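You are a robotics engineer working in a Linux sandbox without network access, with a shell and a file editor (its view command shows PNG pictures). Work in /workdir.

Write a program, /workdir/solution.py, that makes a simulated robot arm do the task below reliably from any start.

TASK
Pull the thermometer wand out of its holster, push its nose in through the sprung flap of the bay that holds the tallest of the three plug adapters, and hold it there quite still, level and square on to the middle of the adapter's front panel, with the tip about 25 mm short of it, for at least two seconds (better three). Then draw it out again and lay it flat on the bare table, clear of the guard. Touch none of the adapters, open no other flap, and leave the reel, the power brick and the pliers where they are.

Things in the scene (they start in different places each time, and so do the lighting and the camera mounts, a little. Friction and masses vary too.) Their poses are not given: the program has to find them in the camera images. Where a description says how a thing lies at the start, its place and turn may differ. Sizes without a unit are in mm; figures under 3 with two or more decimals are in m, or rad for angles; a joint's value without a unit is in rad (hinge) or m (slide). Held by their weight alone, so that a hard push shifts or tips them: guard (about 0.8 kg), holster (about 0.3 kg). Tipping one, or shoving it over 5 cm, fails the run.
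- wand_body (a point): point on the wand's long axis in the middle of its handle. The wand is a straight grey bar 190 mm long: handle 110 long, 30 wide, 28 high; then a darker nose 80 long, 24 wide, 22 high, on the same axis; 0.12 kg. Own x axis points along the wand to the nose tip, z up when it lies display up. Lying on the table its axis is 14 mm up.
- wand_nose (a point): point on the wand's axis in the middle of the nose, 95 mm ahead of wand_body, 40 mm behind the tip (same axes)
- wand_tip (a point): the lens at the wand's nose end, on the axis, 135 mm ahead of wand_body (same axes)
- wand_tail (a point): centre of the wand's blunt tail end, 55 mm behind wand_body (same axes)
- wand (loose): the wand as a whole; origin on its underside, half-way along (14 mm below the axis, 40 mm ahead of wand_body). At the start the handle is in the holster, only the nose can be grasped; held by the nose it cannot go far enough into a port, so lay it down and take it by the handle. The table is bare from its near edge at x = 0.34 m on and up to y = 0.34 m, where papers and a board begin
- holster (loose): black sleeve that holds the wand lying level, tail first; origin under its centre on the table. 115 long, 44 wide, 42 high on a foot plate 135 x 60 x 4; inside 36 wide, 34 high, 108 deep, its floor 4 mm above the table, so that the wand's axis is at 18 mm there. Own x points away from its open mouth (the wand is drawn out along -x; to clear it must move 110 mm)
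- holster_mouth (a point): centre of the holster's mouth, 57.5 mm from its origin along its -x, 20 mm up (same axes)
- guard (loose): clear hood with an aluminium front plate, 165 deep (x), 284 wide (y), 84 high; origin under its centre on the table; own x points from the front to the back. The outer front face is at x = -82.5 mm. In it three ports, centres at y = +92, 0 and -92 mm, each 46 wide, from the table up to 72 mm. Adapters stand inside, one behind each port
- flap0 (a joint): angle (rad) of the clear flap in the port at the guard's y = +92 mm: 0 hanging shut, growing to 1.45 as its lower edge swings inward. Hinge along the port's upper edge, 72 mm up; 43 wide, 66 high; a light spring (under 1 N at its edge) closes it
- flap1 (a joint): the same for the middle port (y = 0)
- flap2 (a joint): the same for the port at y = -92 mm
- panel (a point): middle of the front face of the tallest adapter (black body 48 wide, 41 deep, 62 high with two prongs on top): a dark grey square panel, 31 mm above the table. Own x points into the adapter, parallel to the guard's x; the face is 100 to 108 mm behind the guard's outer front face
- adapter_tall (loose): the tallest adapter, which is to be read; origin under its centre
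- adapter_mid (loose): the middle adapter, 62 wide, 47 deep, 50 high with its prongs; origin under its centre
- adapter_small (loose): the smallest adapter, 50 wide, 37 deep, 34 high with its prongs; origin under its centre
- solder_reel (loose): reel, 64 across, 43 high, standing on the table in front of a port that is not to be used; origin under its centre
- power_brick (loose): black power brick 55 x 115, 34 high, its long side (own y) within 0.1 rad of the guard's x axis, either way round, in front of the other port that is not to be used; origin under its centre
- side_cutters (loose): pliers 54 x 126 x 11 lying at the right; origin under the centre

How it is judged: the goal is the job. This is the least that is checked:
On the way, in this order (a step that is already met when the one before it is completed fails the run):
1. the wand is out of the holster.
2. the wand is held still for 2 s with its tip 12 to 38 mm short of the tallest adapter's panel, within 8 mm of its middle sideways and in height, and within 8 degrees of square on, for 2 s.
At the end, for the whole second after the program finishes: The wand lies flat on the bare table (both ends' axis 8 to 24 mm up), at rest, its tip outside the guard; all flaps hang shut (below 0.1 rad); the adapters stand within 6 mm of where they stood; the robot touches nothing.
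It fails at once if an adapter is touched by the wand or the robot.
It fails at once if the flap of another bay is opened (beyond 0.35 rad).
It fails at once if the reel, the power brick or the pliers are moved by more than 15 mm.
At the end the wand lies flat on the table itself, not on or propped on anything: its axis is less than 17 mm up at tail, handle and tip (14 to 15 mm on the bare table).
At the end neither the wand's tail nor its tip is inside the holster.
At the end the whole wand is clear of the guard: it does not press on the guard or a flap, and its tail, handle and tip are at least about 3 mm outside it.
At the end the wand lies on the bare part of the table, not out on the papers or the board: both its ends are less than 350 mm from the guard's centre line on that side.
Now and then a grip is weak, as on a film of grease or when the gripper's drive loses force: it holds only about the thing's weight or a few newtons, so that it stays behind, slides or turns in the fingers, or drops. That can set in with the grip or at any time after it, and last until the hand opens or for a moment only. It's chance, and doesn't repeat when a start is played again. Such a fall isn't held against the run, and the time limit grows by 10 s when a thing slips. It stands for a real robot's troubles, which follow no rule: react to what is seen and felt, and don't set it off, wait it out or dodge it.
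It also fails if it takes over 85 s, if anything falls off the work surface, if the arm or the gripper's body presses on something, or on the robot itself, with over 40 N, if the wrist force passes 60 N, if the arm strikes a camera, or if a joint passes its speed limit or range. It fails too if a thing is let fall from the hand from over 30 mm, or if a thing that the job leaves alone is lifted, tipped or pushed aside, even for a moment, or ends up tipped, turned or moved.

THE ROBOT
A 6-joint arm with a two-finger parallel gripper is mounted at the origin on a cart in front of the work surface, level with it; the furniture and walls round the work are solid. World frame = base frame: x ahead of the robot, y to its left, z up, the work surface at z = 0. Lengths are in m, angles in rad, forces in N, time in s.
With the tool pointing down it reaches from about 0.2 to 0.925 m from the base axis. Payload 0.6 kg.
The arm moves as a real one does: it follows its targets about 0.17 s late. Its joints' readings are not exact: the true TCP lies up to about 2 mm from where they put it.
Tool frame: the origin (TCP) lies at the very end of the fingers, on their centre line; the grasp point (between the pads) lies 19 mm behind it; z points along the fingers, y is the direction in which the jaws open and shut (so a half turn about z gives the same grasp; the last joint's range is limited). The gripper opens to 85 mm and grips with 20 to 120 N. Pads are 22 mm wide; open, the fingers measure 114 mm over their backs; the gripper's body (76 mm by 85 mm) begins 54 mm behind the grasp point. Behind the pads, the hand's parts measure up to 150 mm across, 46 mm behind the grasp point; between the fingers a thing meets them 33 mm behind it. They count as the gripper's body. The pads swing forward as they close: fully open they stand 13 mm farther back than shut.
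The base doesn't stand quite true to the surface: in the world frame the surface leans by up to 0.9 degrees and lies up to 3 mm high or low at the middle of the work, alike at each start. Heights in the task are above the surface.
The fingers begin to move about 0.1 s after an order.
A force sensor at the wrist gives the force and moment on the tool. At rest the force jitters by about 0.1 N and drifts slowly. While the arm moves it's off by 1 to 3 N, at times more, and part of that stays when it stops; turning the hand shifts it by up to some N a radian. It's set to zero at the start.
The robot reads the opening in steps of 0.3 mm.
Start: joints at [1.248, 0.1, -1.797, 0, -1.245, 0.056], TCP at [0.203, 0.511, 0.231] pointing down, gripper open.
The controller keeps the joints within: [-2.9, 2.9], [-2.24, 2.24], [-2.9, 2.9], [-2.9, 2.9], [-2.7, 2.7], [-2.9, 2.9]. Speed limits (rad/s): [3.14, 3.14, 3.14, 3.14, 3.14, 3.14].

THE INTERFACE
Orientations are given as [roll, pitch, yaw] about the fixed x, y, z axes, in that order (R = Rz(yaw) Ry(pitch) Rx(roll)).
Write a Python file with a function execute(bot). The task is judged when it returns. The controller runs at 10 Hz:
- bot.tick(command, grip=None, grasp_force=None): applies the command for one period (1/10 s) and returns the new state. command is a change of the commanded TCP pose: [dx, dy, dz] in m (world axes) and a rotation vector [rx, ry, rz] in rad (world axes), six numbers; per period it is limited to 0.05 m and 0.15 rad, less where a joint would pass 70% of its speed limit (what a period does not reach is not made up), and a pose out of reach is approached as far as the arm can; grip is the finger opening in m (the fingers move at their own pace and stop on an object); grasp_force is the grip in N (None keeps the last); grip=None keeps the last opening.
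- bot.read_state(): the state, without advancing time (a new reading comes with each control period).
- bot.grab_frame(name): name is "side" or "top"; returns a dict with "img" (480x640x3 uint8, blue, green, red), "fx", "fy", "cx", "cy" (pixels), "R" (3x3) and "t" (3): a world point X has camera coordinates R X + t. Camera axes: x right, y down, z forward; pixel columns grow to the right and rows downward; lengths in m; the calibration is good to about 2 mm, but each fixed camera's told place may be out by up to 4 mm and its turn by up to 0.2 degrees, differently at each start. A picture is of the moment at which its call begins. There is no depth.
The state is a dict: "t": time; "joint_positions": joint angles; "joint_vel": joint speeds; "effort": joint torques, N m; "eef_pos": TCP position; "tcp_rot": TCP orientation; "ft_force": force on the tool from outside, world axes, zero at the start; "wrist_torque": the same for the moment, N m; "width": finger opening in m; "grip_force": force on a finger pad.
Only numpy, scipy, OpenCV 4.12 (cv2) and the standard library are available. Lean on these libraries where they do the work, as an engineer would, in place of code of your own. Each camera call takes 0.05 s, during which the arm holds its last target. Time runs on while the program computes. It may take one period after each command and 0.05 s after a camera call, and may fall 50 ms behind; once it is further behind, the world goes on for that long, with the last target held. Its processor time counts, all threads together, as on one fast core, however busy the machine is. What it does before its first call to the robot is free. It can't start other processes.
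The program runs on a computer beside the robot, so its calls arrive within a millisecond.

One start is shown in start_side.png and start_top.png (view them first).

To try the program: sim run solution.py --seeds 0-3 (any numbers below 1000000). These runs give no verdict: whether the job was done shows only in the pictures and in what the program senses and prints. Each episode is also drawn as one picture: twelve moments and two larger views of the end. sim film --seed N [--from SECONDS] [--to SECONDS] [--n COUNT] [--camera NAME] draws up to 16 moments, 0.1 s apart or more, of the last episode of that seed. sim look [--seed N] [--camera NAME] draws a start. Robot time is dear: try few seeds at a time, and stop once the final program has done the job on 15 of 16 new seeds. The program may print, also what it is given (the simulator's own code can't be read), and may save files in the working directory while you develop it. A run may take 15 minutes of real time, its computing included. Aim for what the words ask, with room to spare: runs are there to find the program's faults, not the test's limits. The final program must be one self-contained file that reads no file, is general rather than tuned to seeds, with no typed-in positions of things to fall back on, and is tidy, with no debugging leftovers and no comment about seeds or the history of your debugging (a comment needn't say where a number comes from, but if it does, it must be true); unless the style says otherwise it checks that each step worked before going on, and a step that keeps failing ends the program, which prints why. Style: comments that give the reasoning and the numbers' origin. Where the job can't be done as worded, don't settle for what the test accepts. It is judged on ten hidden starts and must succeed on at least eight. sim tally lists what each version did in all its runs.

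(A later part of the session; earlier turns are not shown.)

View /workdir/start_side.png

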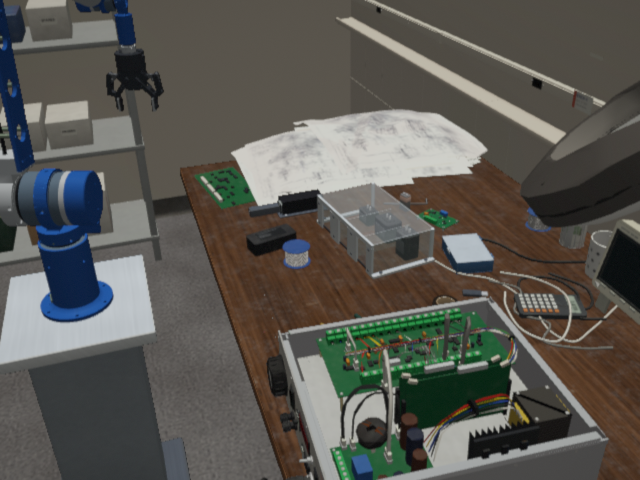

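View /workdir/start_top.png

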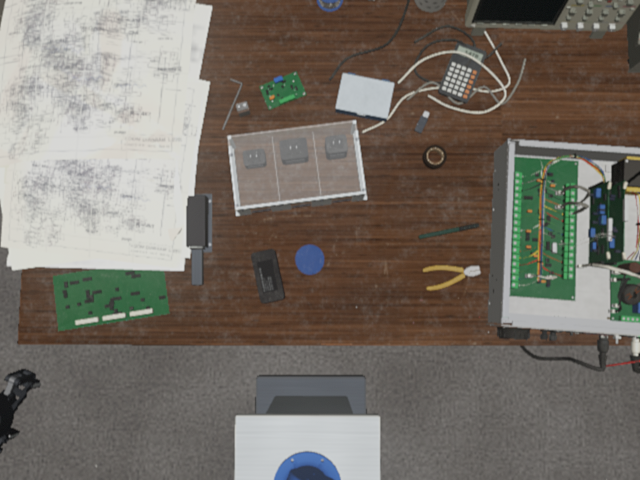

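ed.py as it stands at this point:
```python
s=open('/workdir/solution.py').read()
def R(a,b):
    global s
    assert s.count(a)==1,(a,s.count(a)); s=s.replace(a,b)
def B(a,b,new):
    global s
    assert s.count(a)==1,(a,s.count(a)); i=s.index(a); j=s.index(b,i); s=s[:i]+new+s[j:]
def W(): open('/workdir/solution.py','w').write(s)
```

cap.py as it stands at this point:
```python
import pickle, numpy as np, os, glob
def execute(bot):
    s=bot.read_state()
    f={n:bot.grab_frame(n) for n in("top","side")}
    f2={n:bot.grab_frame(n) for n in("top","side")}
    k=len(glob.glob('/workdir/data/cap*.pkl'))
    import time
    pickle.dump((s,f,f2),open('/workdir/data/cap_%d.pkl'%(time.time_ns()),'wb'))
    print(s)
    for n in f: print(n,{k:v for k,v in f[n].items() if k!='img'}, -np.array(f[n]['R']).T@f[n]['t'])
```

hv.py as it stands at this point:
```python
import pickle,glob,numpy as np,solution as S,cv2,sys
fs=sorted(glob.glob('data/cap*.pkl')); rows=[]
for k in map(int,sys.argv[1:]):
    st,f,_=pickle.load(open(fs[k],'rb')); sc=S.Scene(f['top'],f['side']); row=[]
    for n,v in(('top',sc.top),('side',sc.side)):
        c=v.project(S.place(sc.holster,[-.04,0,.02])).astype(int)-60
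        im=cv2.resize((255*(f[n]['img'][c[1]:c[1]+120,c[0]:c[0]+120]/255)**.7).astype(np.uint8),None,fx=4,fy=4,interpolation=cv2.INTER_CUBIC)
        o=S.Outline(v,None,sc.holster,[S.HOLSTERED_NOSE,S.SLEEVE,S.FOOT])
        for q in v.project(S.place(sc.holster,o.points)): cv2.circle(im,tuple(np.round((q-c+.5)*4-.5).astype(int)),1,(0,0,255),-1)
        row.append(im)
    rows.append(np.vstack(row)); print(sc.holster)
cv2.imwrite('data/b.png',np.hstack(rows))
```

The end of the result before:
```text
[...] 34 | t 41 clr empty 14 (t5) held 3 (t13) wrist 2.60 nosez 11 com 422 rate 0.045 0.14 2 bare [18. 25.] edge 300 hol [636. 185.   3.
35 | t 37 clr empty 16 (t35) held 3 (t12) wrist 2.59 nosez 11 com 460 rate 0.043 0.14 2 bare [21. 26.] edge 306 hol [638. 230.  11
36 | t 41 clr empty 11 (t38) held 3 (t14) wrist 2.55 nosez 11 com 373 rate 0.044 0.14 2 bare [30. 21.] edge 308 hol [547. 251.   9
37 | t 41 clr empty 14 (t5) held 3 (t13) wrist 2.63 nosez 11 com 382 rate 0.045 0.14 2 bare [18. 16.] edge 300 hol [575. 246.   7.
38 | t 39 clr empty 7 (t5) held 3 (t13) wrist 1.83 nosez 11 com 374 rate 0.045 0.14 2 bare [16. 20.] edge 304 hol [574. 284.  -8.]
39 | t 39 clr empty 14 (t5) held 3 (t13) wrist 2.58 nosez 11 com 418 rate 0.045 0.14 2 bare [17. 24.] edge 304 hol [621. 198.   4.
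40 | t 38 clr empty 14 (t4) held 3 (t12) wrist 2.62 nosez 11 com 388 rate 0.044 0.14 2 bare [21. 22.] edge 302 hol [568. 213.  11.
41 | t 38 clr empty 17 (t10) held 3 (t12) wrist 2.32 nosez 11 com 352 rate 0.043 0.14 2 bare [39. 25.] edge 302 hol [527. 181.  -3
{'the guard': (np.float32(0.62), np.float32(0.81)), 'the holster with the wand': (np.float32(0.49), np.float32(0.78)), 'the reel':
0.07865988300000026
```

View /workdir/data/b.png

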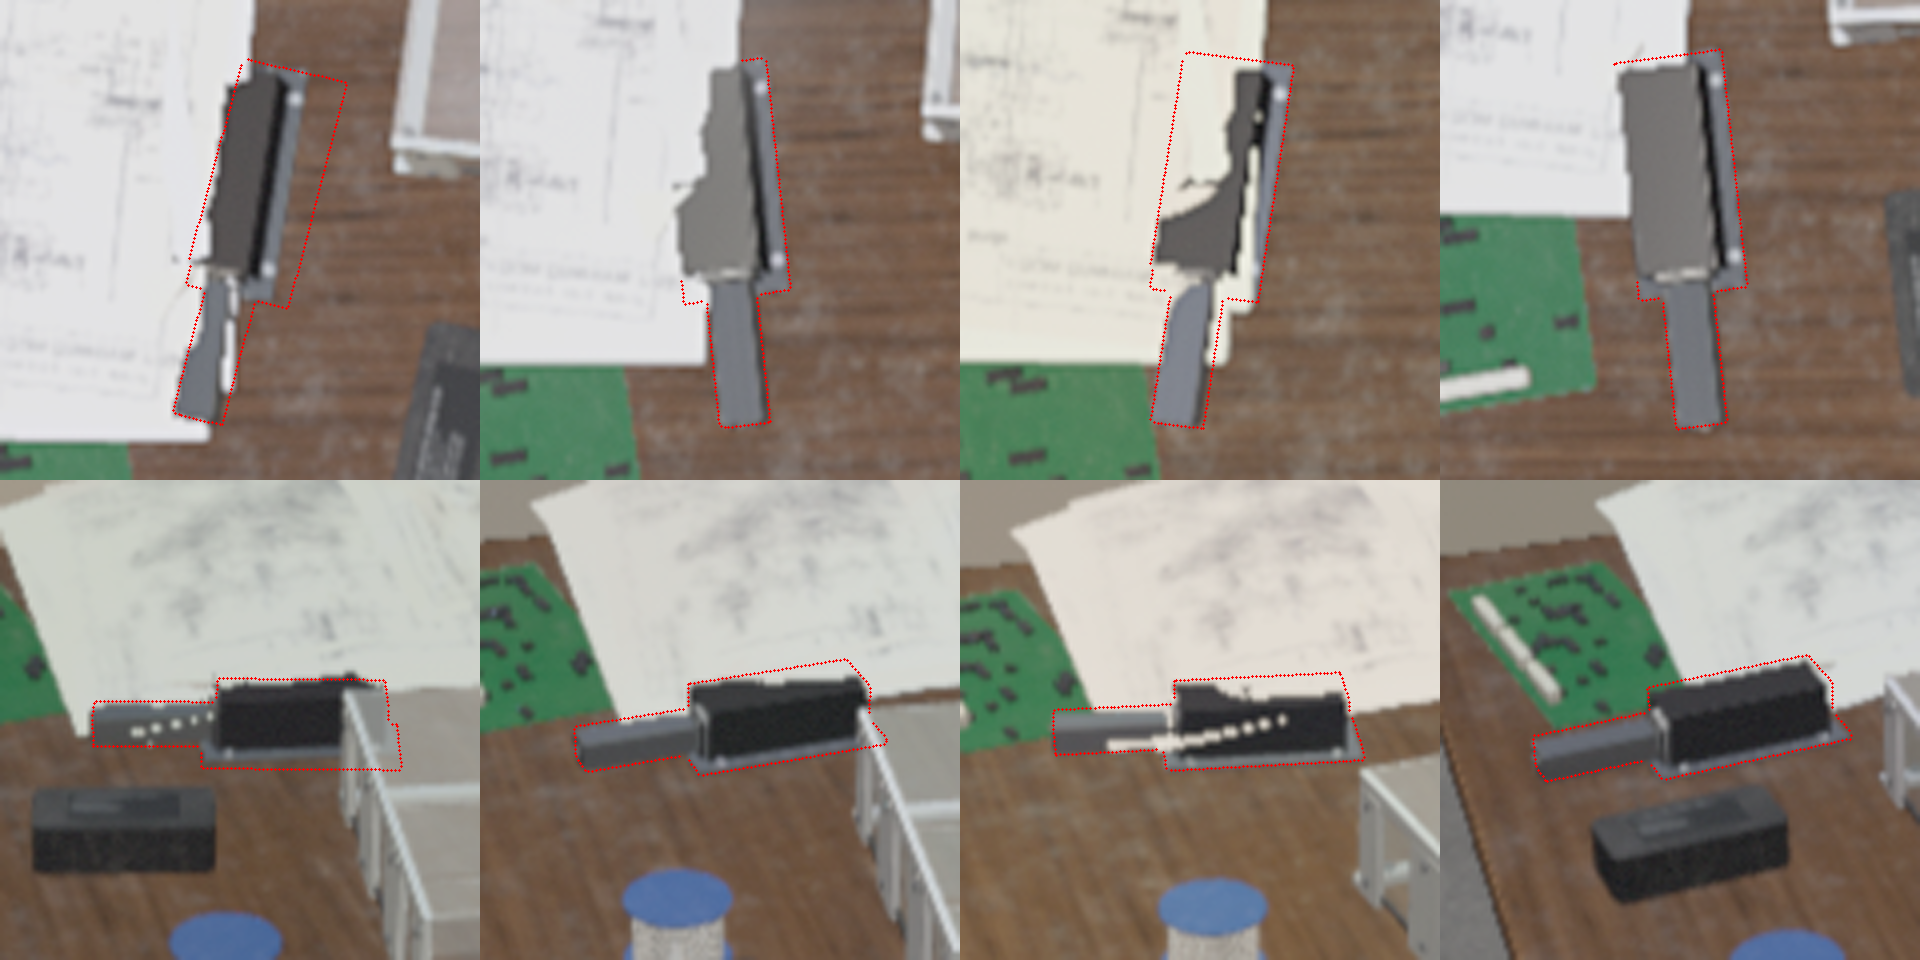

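```bash
cd /workdir; cat > e6.py <<'E'
import ed; from ed import R,B,W
B('        parts = [(HOLSTERED_NOSE, 0.5)','        score, pose = search(top, top.blue()','')
R('''        self.reel = fit(top, top.blue(), pose, [REEL_TOP], turn=False)[1]

''','''        self.reel = fit(top, top.blue(), pose, [REEL_TOP], turn=False)[1]
        self.align_side(side_frame)

        # Paper may lie under the holster or over it, so it counts neither way.
        parts = [(HOLSTERED_NOSE, 0.5), (box(-60, 65, 52, 0, 42), 0.5),
                 (grown(HOLSTERED_NOSE, 15 * MM), -0.6), (grown(FOOT, 12 * MM), -0.4)]
        score, pose = search(top, np.clip(2 * dark - 1, -1, 1) * ~top.paper(), 25 * MM, parts, np.arange(-0.6, 0.61, 0.06))
        require(score, 0.5, "the holster with the wand")
        self.holster = self.fit_holster(top, self.side, pose, [HOLSTERED_NOSE, SLEEVE, FOOT],
                                        itertools.product((-6, 0, 6), range(-16, 17, 4), range(-12, 13, 4)))
        self.wand = moved(self.holster, HOLSTERED_NOSE[0, 0] + TIP, 0, 18 * MM, np.pi)
        nose = place(self.wand, grid(70 * MM, 130 * MM, -5 * MM, 6 * MM, 5 * MM))
        self.nose_light = np.percentile(top.sample(top.light, nose), 30)

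''')
R('''        self.find_panel()
        self.align_side(side_frame)
''','''        self.find_panel()
''')
R('''    def find_panel(self):''','''    def fit_holster(self, top, side, pose, shapes, starts):
        """Fit in both views. An edge against paper may be the paper's own, so it counts a fifth."""
        images = []
        for view in (top, side):
            dark = view.covered(np.minimum(view.dark(), 1), [(self.guard, GUARD)])
            images += [(view, np.where(view.paper(), np.float32(np.nan), dark)), (view, dark / 4)]

        def pose_at(v):
            return moved(pose, v[0] * MM, v[1] * MM, yaw=v[2] * 0.01)

        def outlines_at(p):
            return [Outline(*image, p, shapes) for image in images]

        outlines = outlines_at(pose)
        start = max(starts, key=lambda v: sum(o.contrast(pose_at(v), 2.5) for o in outlines))
        return pose_at(refine(outlines_at, pose_at, start)[1])

    def find_panel(self):''')
R('self.holster = fit(top, top.dark(), self.holster, [SLEEVE, FOOT])[1]','self.holster = self.fit_holster(top, side, self.holster, [SLEEVE, FOOT], [(0, 0, 0)])')
R('''    def blue(self):''','''    def paper(self):
        return self.light > 0.72

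    def blue(self):''')
W()
E
python3 e6.py; sim run cap.py --seeds 130-179 | tail -1
cat > t5.py <<'E'
import pickle,glob,numpy as np,solution as S,io,contextlib,time
np.set_printoptions(precision=1,suppress=True,linewidth=200)
sc_={};r0=S.require
def rq(s,l,w): sc_.setdefault(w,[]).append(float(s)); r0(s,l,w)
S.require=rq; rows=[]
for k,fn in enumerate(sorted(glob.glob('data/cap*.pkl'))):
    st,f,_=pickle.load(open(fn,'rb')); t=time.process_time()
    with contextlib.redirect_stdout(io.StringIO()): sc=S.Scene(f['top'],f['side'])
    t=time.process_time()-t
    h2=S.fit(sc.top,sc.top.dark(),sc.holster,[S.HOLSTERED_NOSE,S.SLEEVE,S.FOOT])[1]
    rows.append((sc_['the holster with the wand'][-1],k,sc.holster[[0,1,3]]*[1e3,1e3,57],(h2-sc.holster)[[0,1,3]]*[1e3,1e3,57],S.local(sc.port,sc.panel[:3])[:2]*1e3,round(t,2),round(float(sc.nose_light),2)))
for r in sorted(rows,key=lambda r:r[0])[:14]: print(r)
print(np.abs([r[3] for r in rows]).max(0),np.mean([r[3] for r in rows],0),np.min([r[4] for r in rows],0),np.max([r[4] for r in rows],0),np.mean([r[4] for r in rows],0))
print({w:(round(min(v),2),round(max(v),2)) for w,v in sc_.items()})
open('worst','w').write(' '.join(str(r[1]) for r in sorted(rows,key=lambda r:r[0])[:5]))
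E
OMP_NUM_THREADS=1 python3 t5.py; python3 hv.py $(cat worst) >/dev/null
```

View /workdir/data/b.png

```text
50 run
(0.6605058908462524, 60, array([377.2,  52.6,   1.3]), array([-1.5, -0.5,  0.2]), array([108.6,  -0.8]), 0.49, 0.5)
(0.8374598026275635, 38, array([ 483.5, -168. ,    5. ]), array([-1.4,  0.3, -0. ]), array([105.6,  -2.8]), 0.54, 0.3)
(1.0271908044815063, 25, array([622.2, 269.5,  -7.9]), array([0.1, 0.6, 0.9]), array([105.3,   1.7]), 0.52, 0.39)
(1.0291677713394165, 37, array([575.2, 245.4,   7.1]), array([-0.2,  0.6,  0.2]), array([103.9,   1.1]), 0.5, 0.46)
(1.0571726560592651, 83, array([616.6, 197.3,  -3. ]), array([1. , 0.8, 0.4]), array([103.7,   1.9]), 0.46, 0.44)
(1.092274785041809, 54, array([538.2, 281.5,  10.7]), array([-0.5,  0.4,  0.2]), array([106.8,   2.8]), 0.48, 0.44)
(1.1217656135559082, 81, array([497.4, 248.6,  -0.2]), array([0.2, 0.9, 0.6]), array([103. ,  -1.9]), 0.45, 0.42)
(1.129976749420166, 31, array([573.2, 273.2,   5.6]), array([0.7, 0.6, 0.3]), array([107.6,  -2.6]), 0.51, 0.42)
(1.1596812009811401, 70, array([537.7, 254. ,  13.4]), array([0.5, 0.8, 0.2]), array([106.7,   3.5]), 0.48, 0.48)
(1.1759562492370605, 7, array([597.4, 254.7,  -4.3]), array([0.1, 0.3, 0.5]), array([104.6,  -0.6]), 0.51, 0.4)
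(1.1768121719360352, 47, array([497. , 257.6,   0.5]), array([ 0.5,  0.2, -0.2]), array([107.4,   0.2]), 0.48, 0.42)
(1.1784753799438477, 30, array([622.8, 209.2,   2.6]), array([0.5, 0. , 0. ]), array([107.8,   2.3]), 0.51, 0.48)
(1.196702241897583, 57, array([515.5, 269.7,   1.6]), array([1.7, 0.3, 0.2]), array([103.7,   2.5]), 0.47, 0.39)
(1.2122395038604736, 5, array([562.5, 214.8,   2.6]), array([0.6, 0.8, 0.5]), array([103.6,   3. ]), 0.51, 0.39)
[1.7 1.4 0.9] [0.4 0.5 0.2] [101.9  -3.8] [109.2   3.5] [105.5  -0.3]
{'the guard': (0.61, 0.83), 'the reel': (0.78, 0.82), 'the reel from the side': (0.85, 0.99), 'the holster with the wand': (0.66, 1.57), 'the power brick': (0.6, 0.92)}
```

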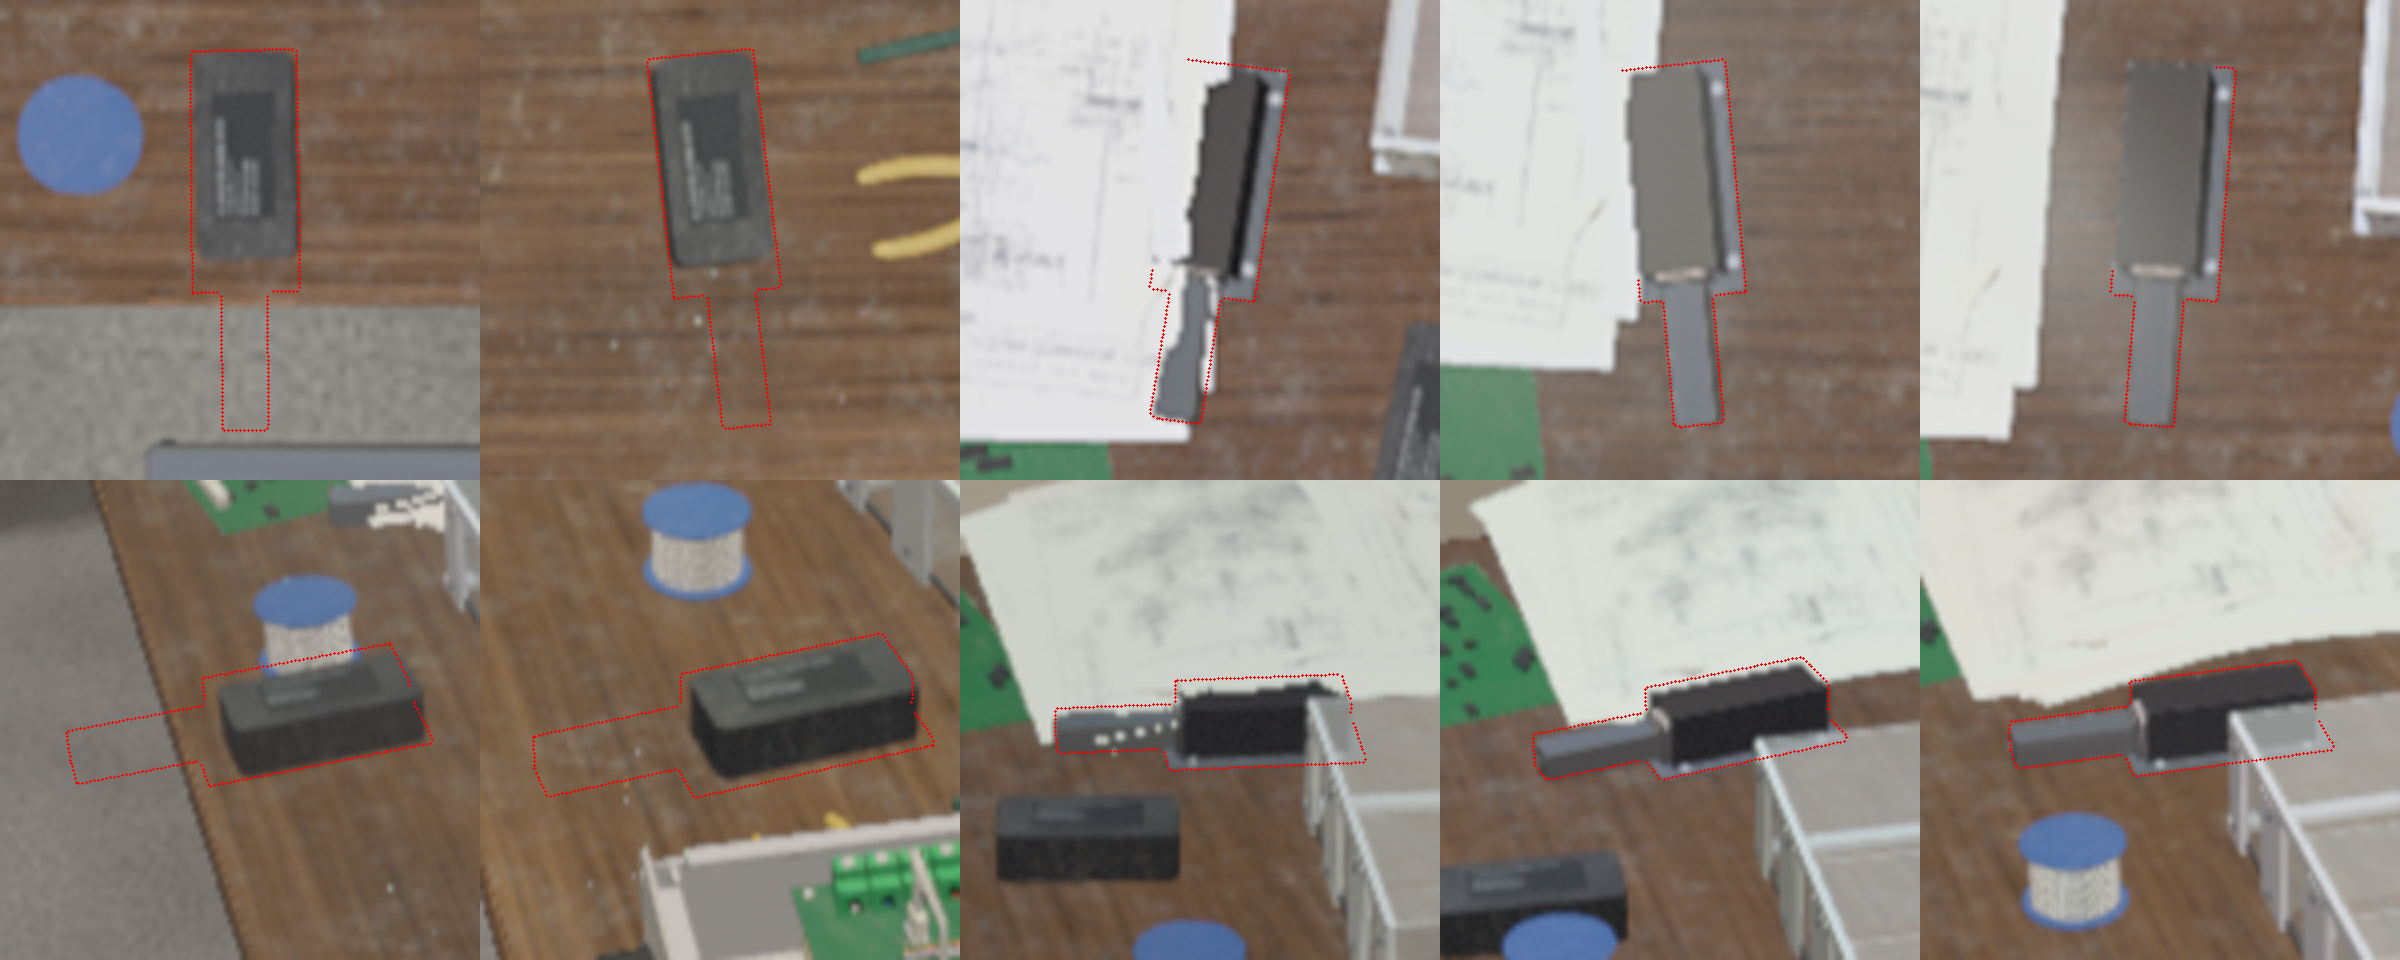

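```bash
cd /workdir; cat > e7.py <<'E'
import ed; from ed import R,B,W
B('        score, pose = search(top, np.clip(dark, 0, 1) * ~top.mask','        self.find_panel()','')
R('''        # Paper may lie under''','''        # The brick stands before a port; the holster, which looks much like it, does not.
        before_ports = top.mask(self.guard, box(-400, -82.5, 284, 0, 34))
        score, pose = search(top, np.clip(dark, 0, 1) * before_ports, 30 * MM, [(BRICK, 1), (grown(BRICK, 12 * MM), -1)],
                             self.guard[3] + np.arange(-0.1, 0.11, 0.05))
        require(score, 0.5, "the power brick")
        self.brick = fit(top, dark, pose, [BRICK])[1]

        # Paper may lie under''')
R('''        score, pose = search(top, np.clip(2 * dark - 1, -1, 1) * ~top.paper(), 25 * MM, parts, np.arange(-0.6, 0.61, 0.06))
        require(score, 0.5,''','''        evidence = np.where(before_ports, -1, np.clip(2 * dark - 1, -1, 1)) * ~top.paper()
        score, pose = search(top, evidence, 25 * MM, parts, np.arange(-0.6, 0.61, 0.06))
        require(score, 0.2,''')
W()
E
python3 e7.py;OMP_NUM_THREADS=1 python3 t5.py; python3 hv.py $(cat worst) >/dev/null
```

View /workdir/data/b.png

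```text
(0.6451418995857239, 60, array([583.7, 284.4,  -7.8]), array([0.4, 0.4, 0.9]), array([108.6,  -0.8]), 0.8, 0.44)
(0.8114149570465088, 38, array([573.1, 283.5,  -8.5]), array([0.9, 0.6, 0.5]), array([105.6,  -2.8]), 0.64, 0.48)
(1.0271908044815063, 25, array([622.2, 269.5,  -7.9]), array([0.1, 0.6, 0.9]), array([105.3,   1.7]), 0.64, 0.39)
(1.0291677713394165, 37, array([575.2, 245.4,   7.1]), array([-0.2,  0.6,  0.2]), array([103.9,   1.1]), 0.69, 0.46)
(1.0571726560592651, 83, array([616.6, 197.3,  -3. ]), array([1. , 0.8, 0.4]), array([103.7,   1.9]), 0.72, 0.44)
(1.092274785041809, 54, array([538.2, 281.5,  10.7]), array([-0.5,  0.4,  0.2]), array([106.8,   2.8]), 0.77, 0.44)
(1.1217656135559082, 81, array([497.4, 248.6,  -0.2]), array([0.2, 0.9, 0.6]), array([103. ,  -1.9]), 0.57, 0.42)
(1.129976749420166, 31, array([573.2, 273.2,   5.6]), array([0.7, 0.6, 0.3]), array([107.6,  -2.6]), 0.55, 0.42)
(1.1596812009811401, 70, array([537.7, 254. ,  13.4]), array([0.5, 0.8, 0.2]), array([106.7,   3.5]), 0.74, 0.48)
(1.1759562492370605, 7, array([597.4, 254.7,  -4.3]), array([0.1, 0.3, 0.5]), array([104.6,  -0.6]), 0.52, 0.4)
(1.1768121719360352, 47, array([497. , 257.6,   0.5]), array([ 0.5,  0.2, -0.2]), array([107.4,   0.2]), 0.86, 0.42)
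(1.1784753799438477, 30, array([622.8, 209.2,   2.6]), array([0.5, 0. , 0. ]), array([107.8,   2.3]), 0.6, 0.48)
(1.196702241897583, 57, array([515.5, 269.7,   1.6]), array([1.7, 0.3, 0.2]), array([103.7,   2.5]), 0.79, 0.39)
(1.2122395038604736, 5, array([562.5, 214.8,   2.6]), array([0.6, 0.8, 0.5]), array([103.6,   3. ]), 0.51, 0.39)
[1.7 1.4 0.9] [0.5 0.5 0.2] [101.9  -3.8] [109.2   3.5] [105.5  -0.3]
{'the guard': (0.61, 0.83), 'the reel': (0.78, 0.82), 'the reel from the side': (0.85, 0.99), 'the power brick': (0.74, 0.92), 'the holster with the wand': (0.65, 1.57)}
```

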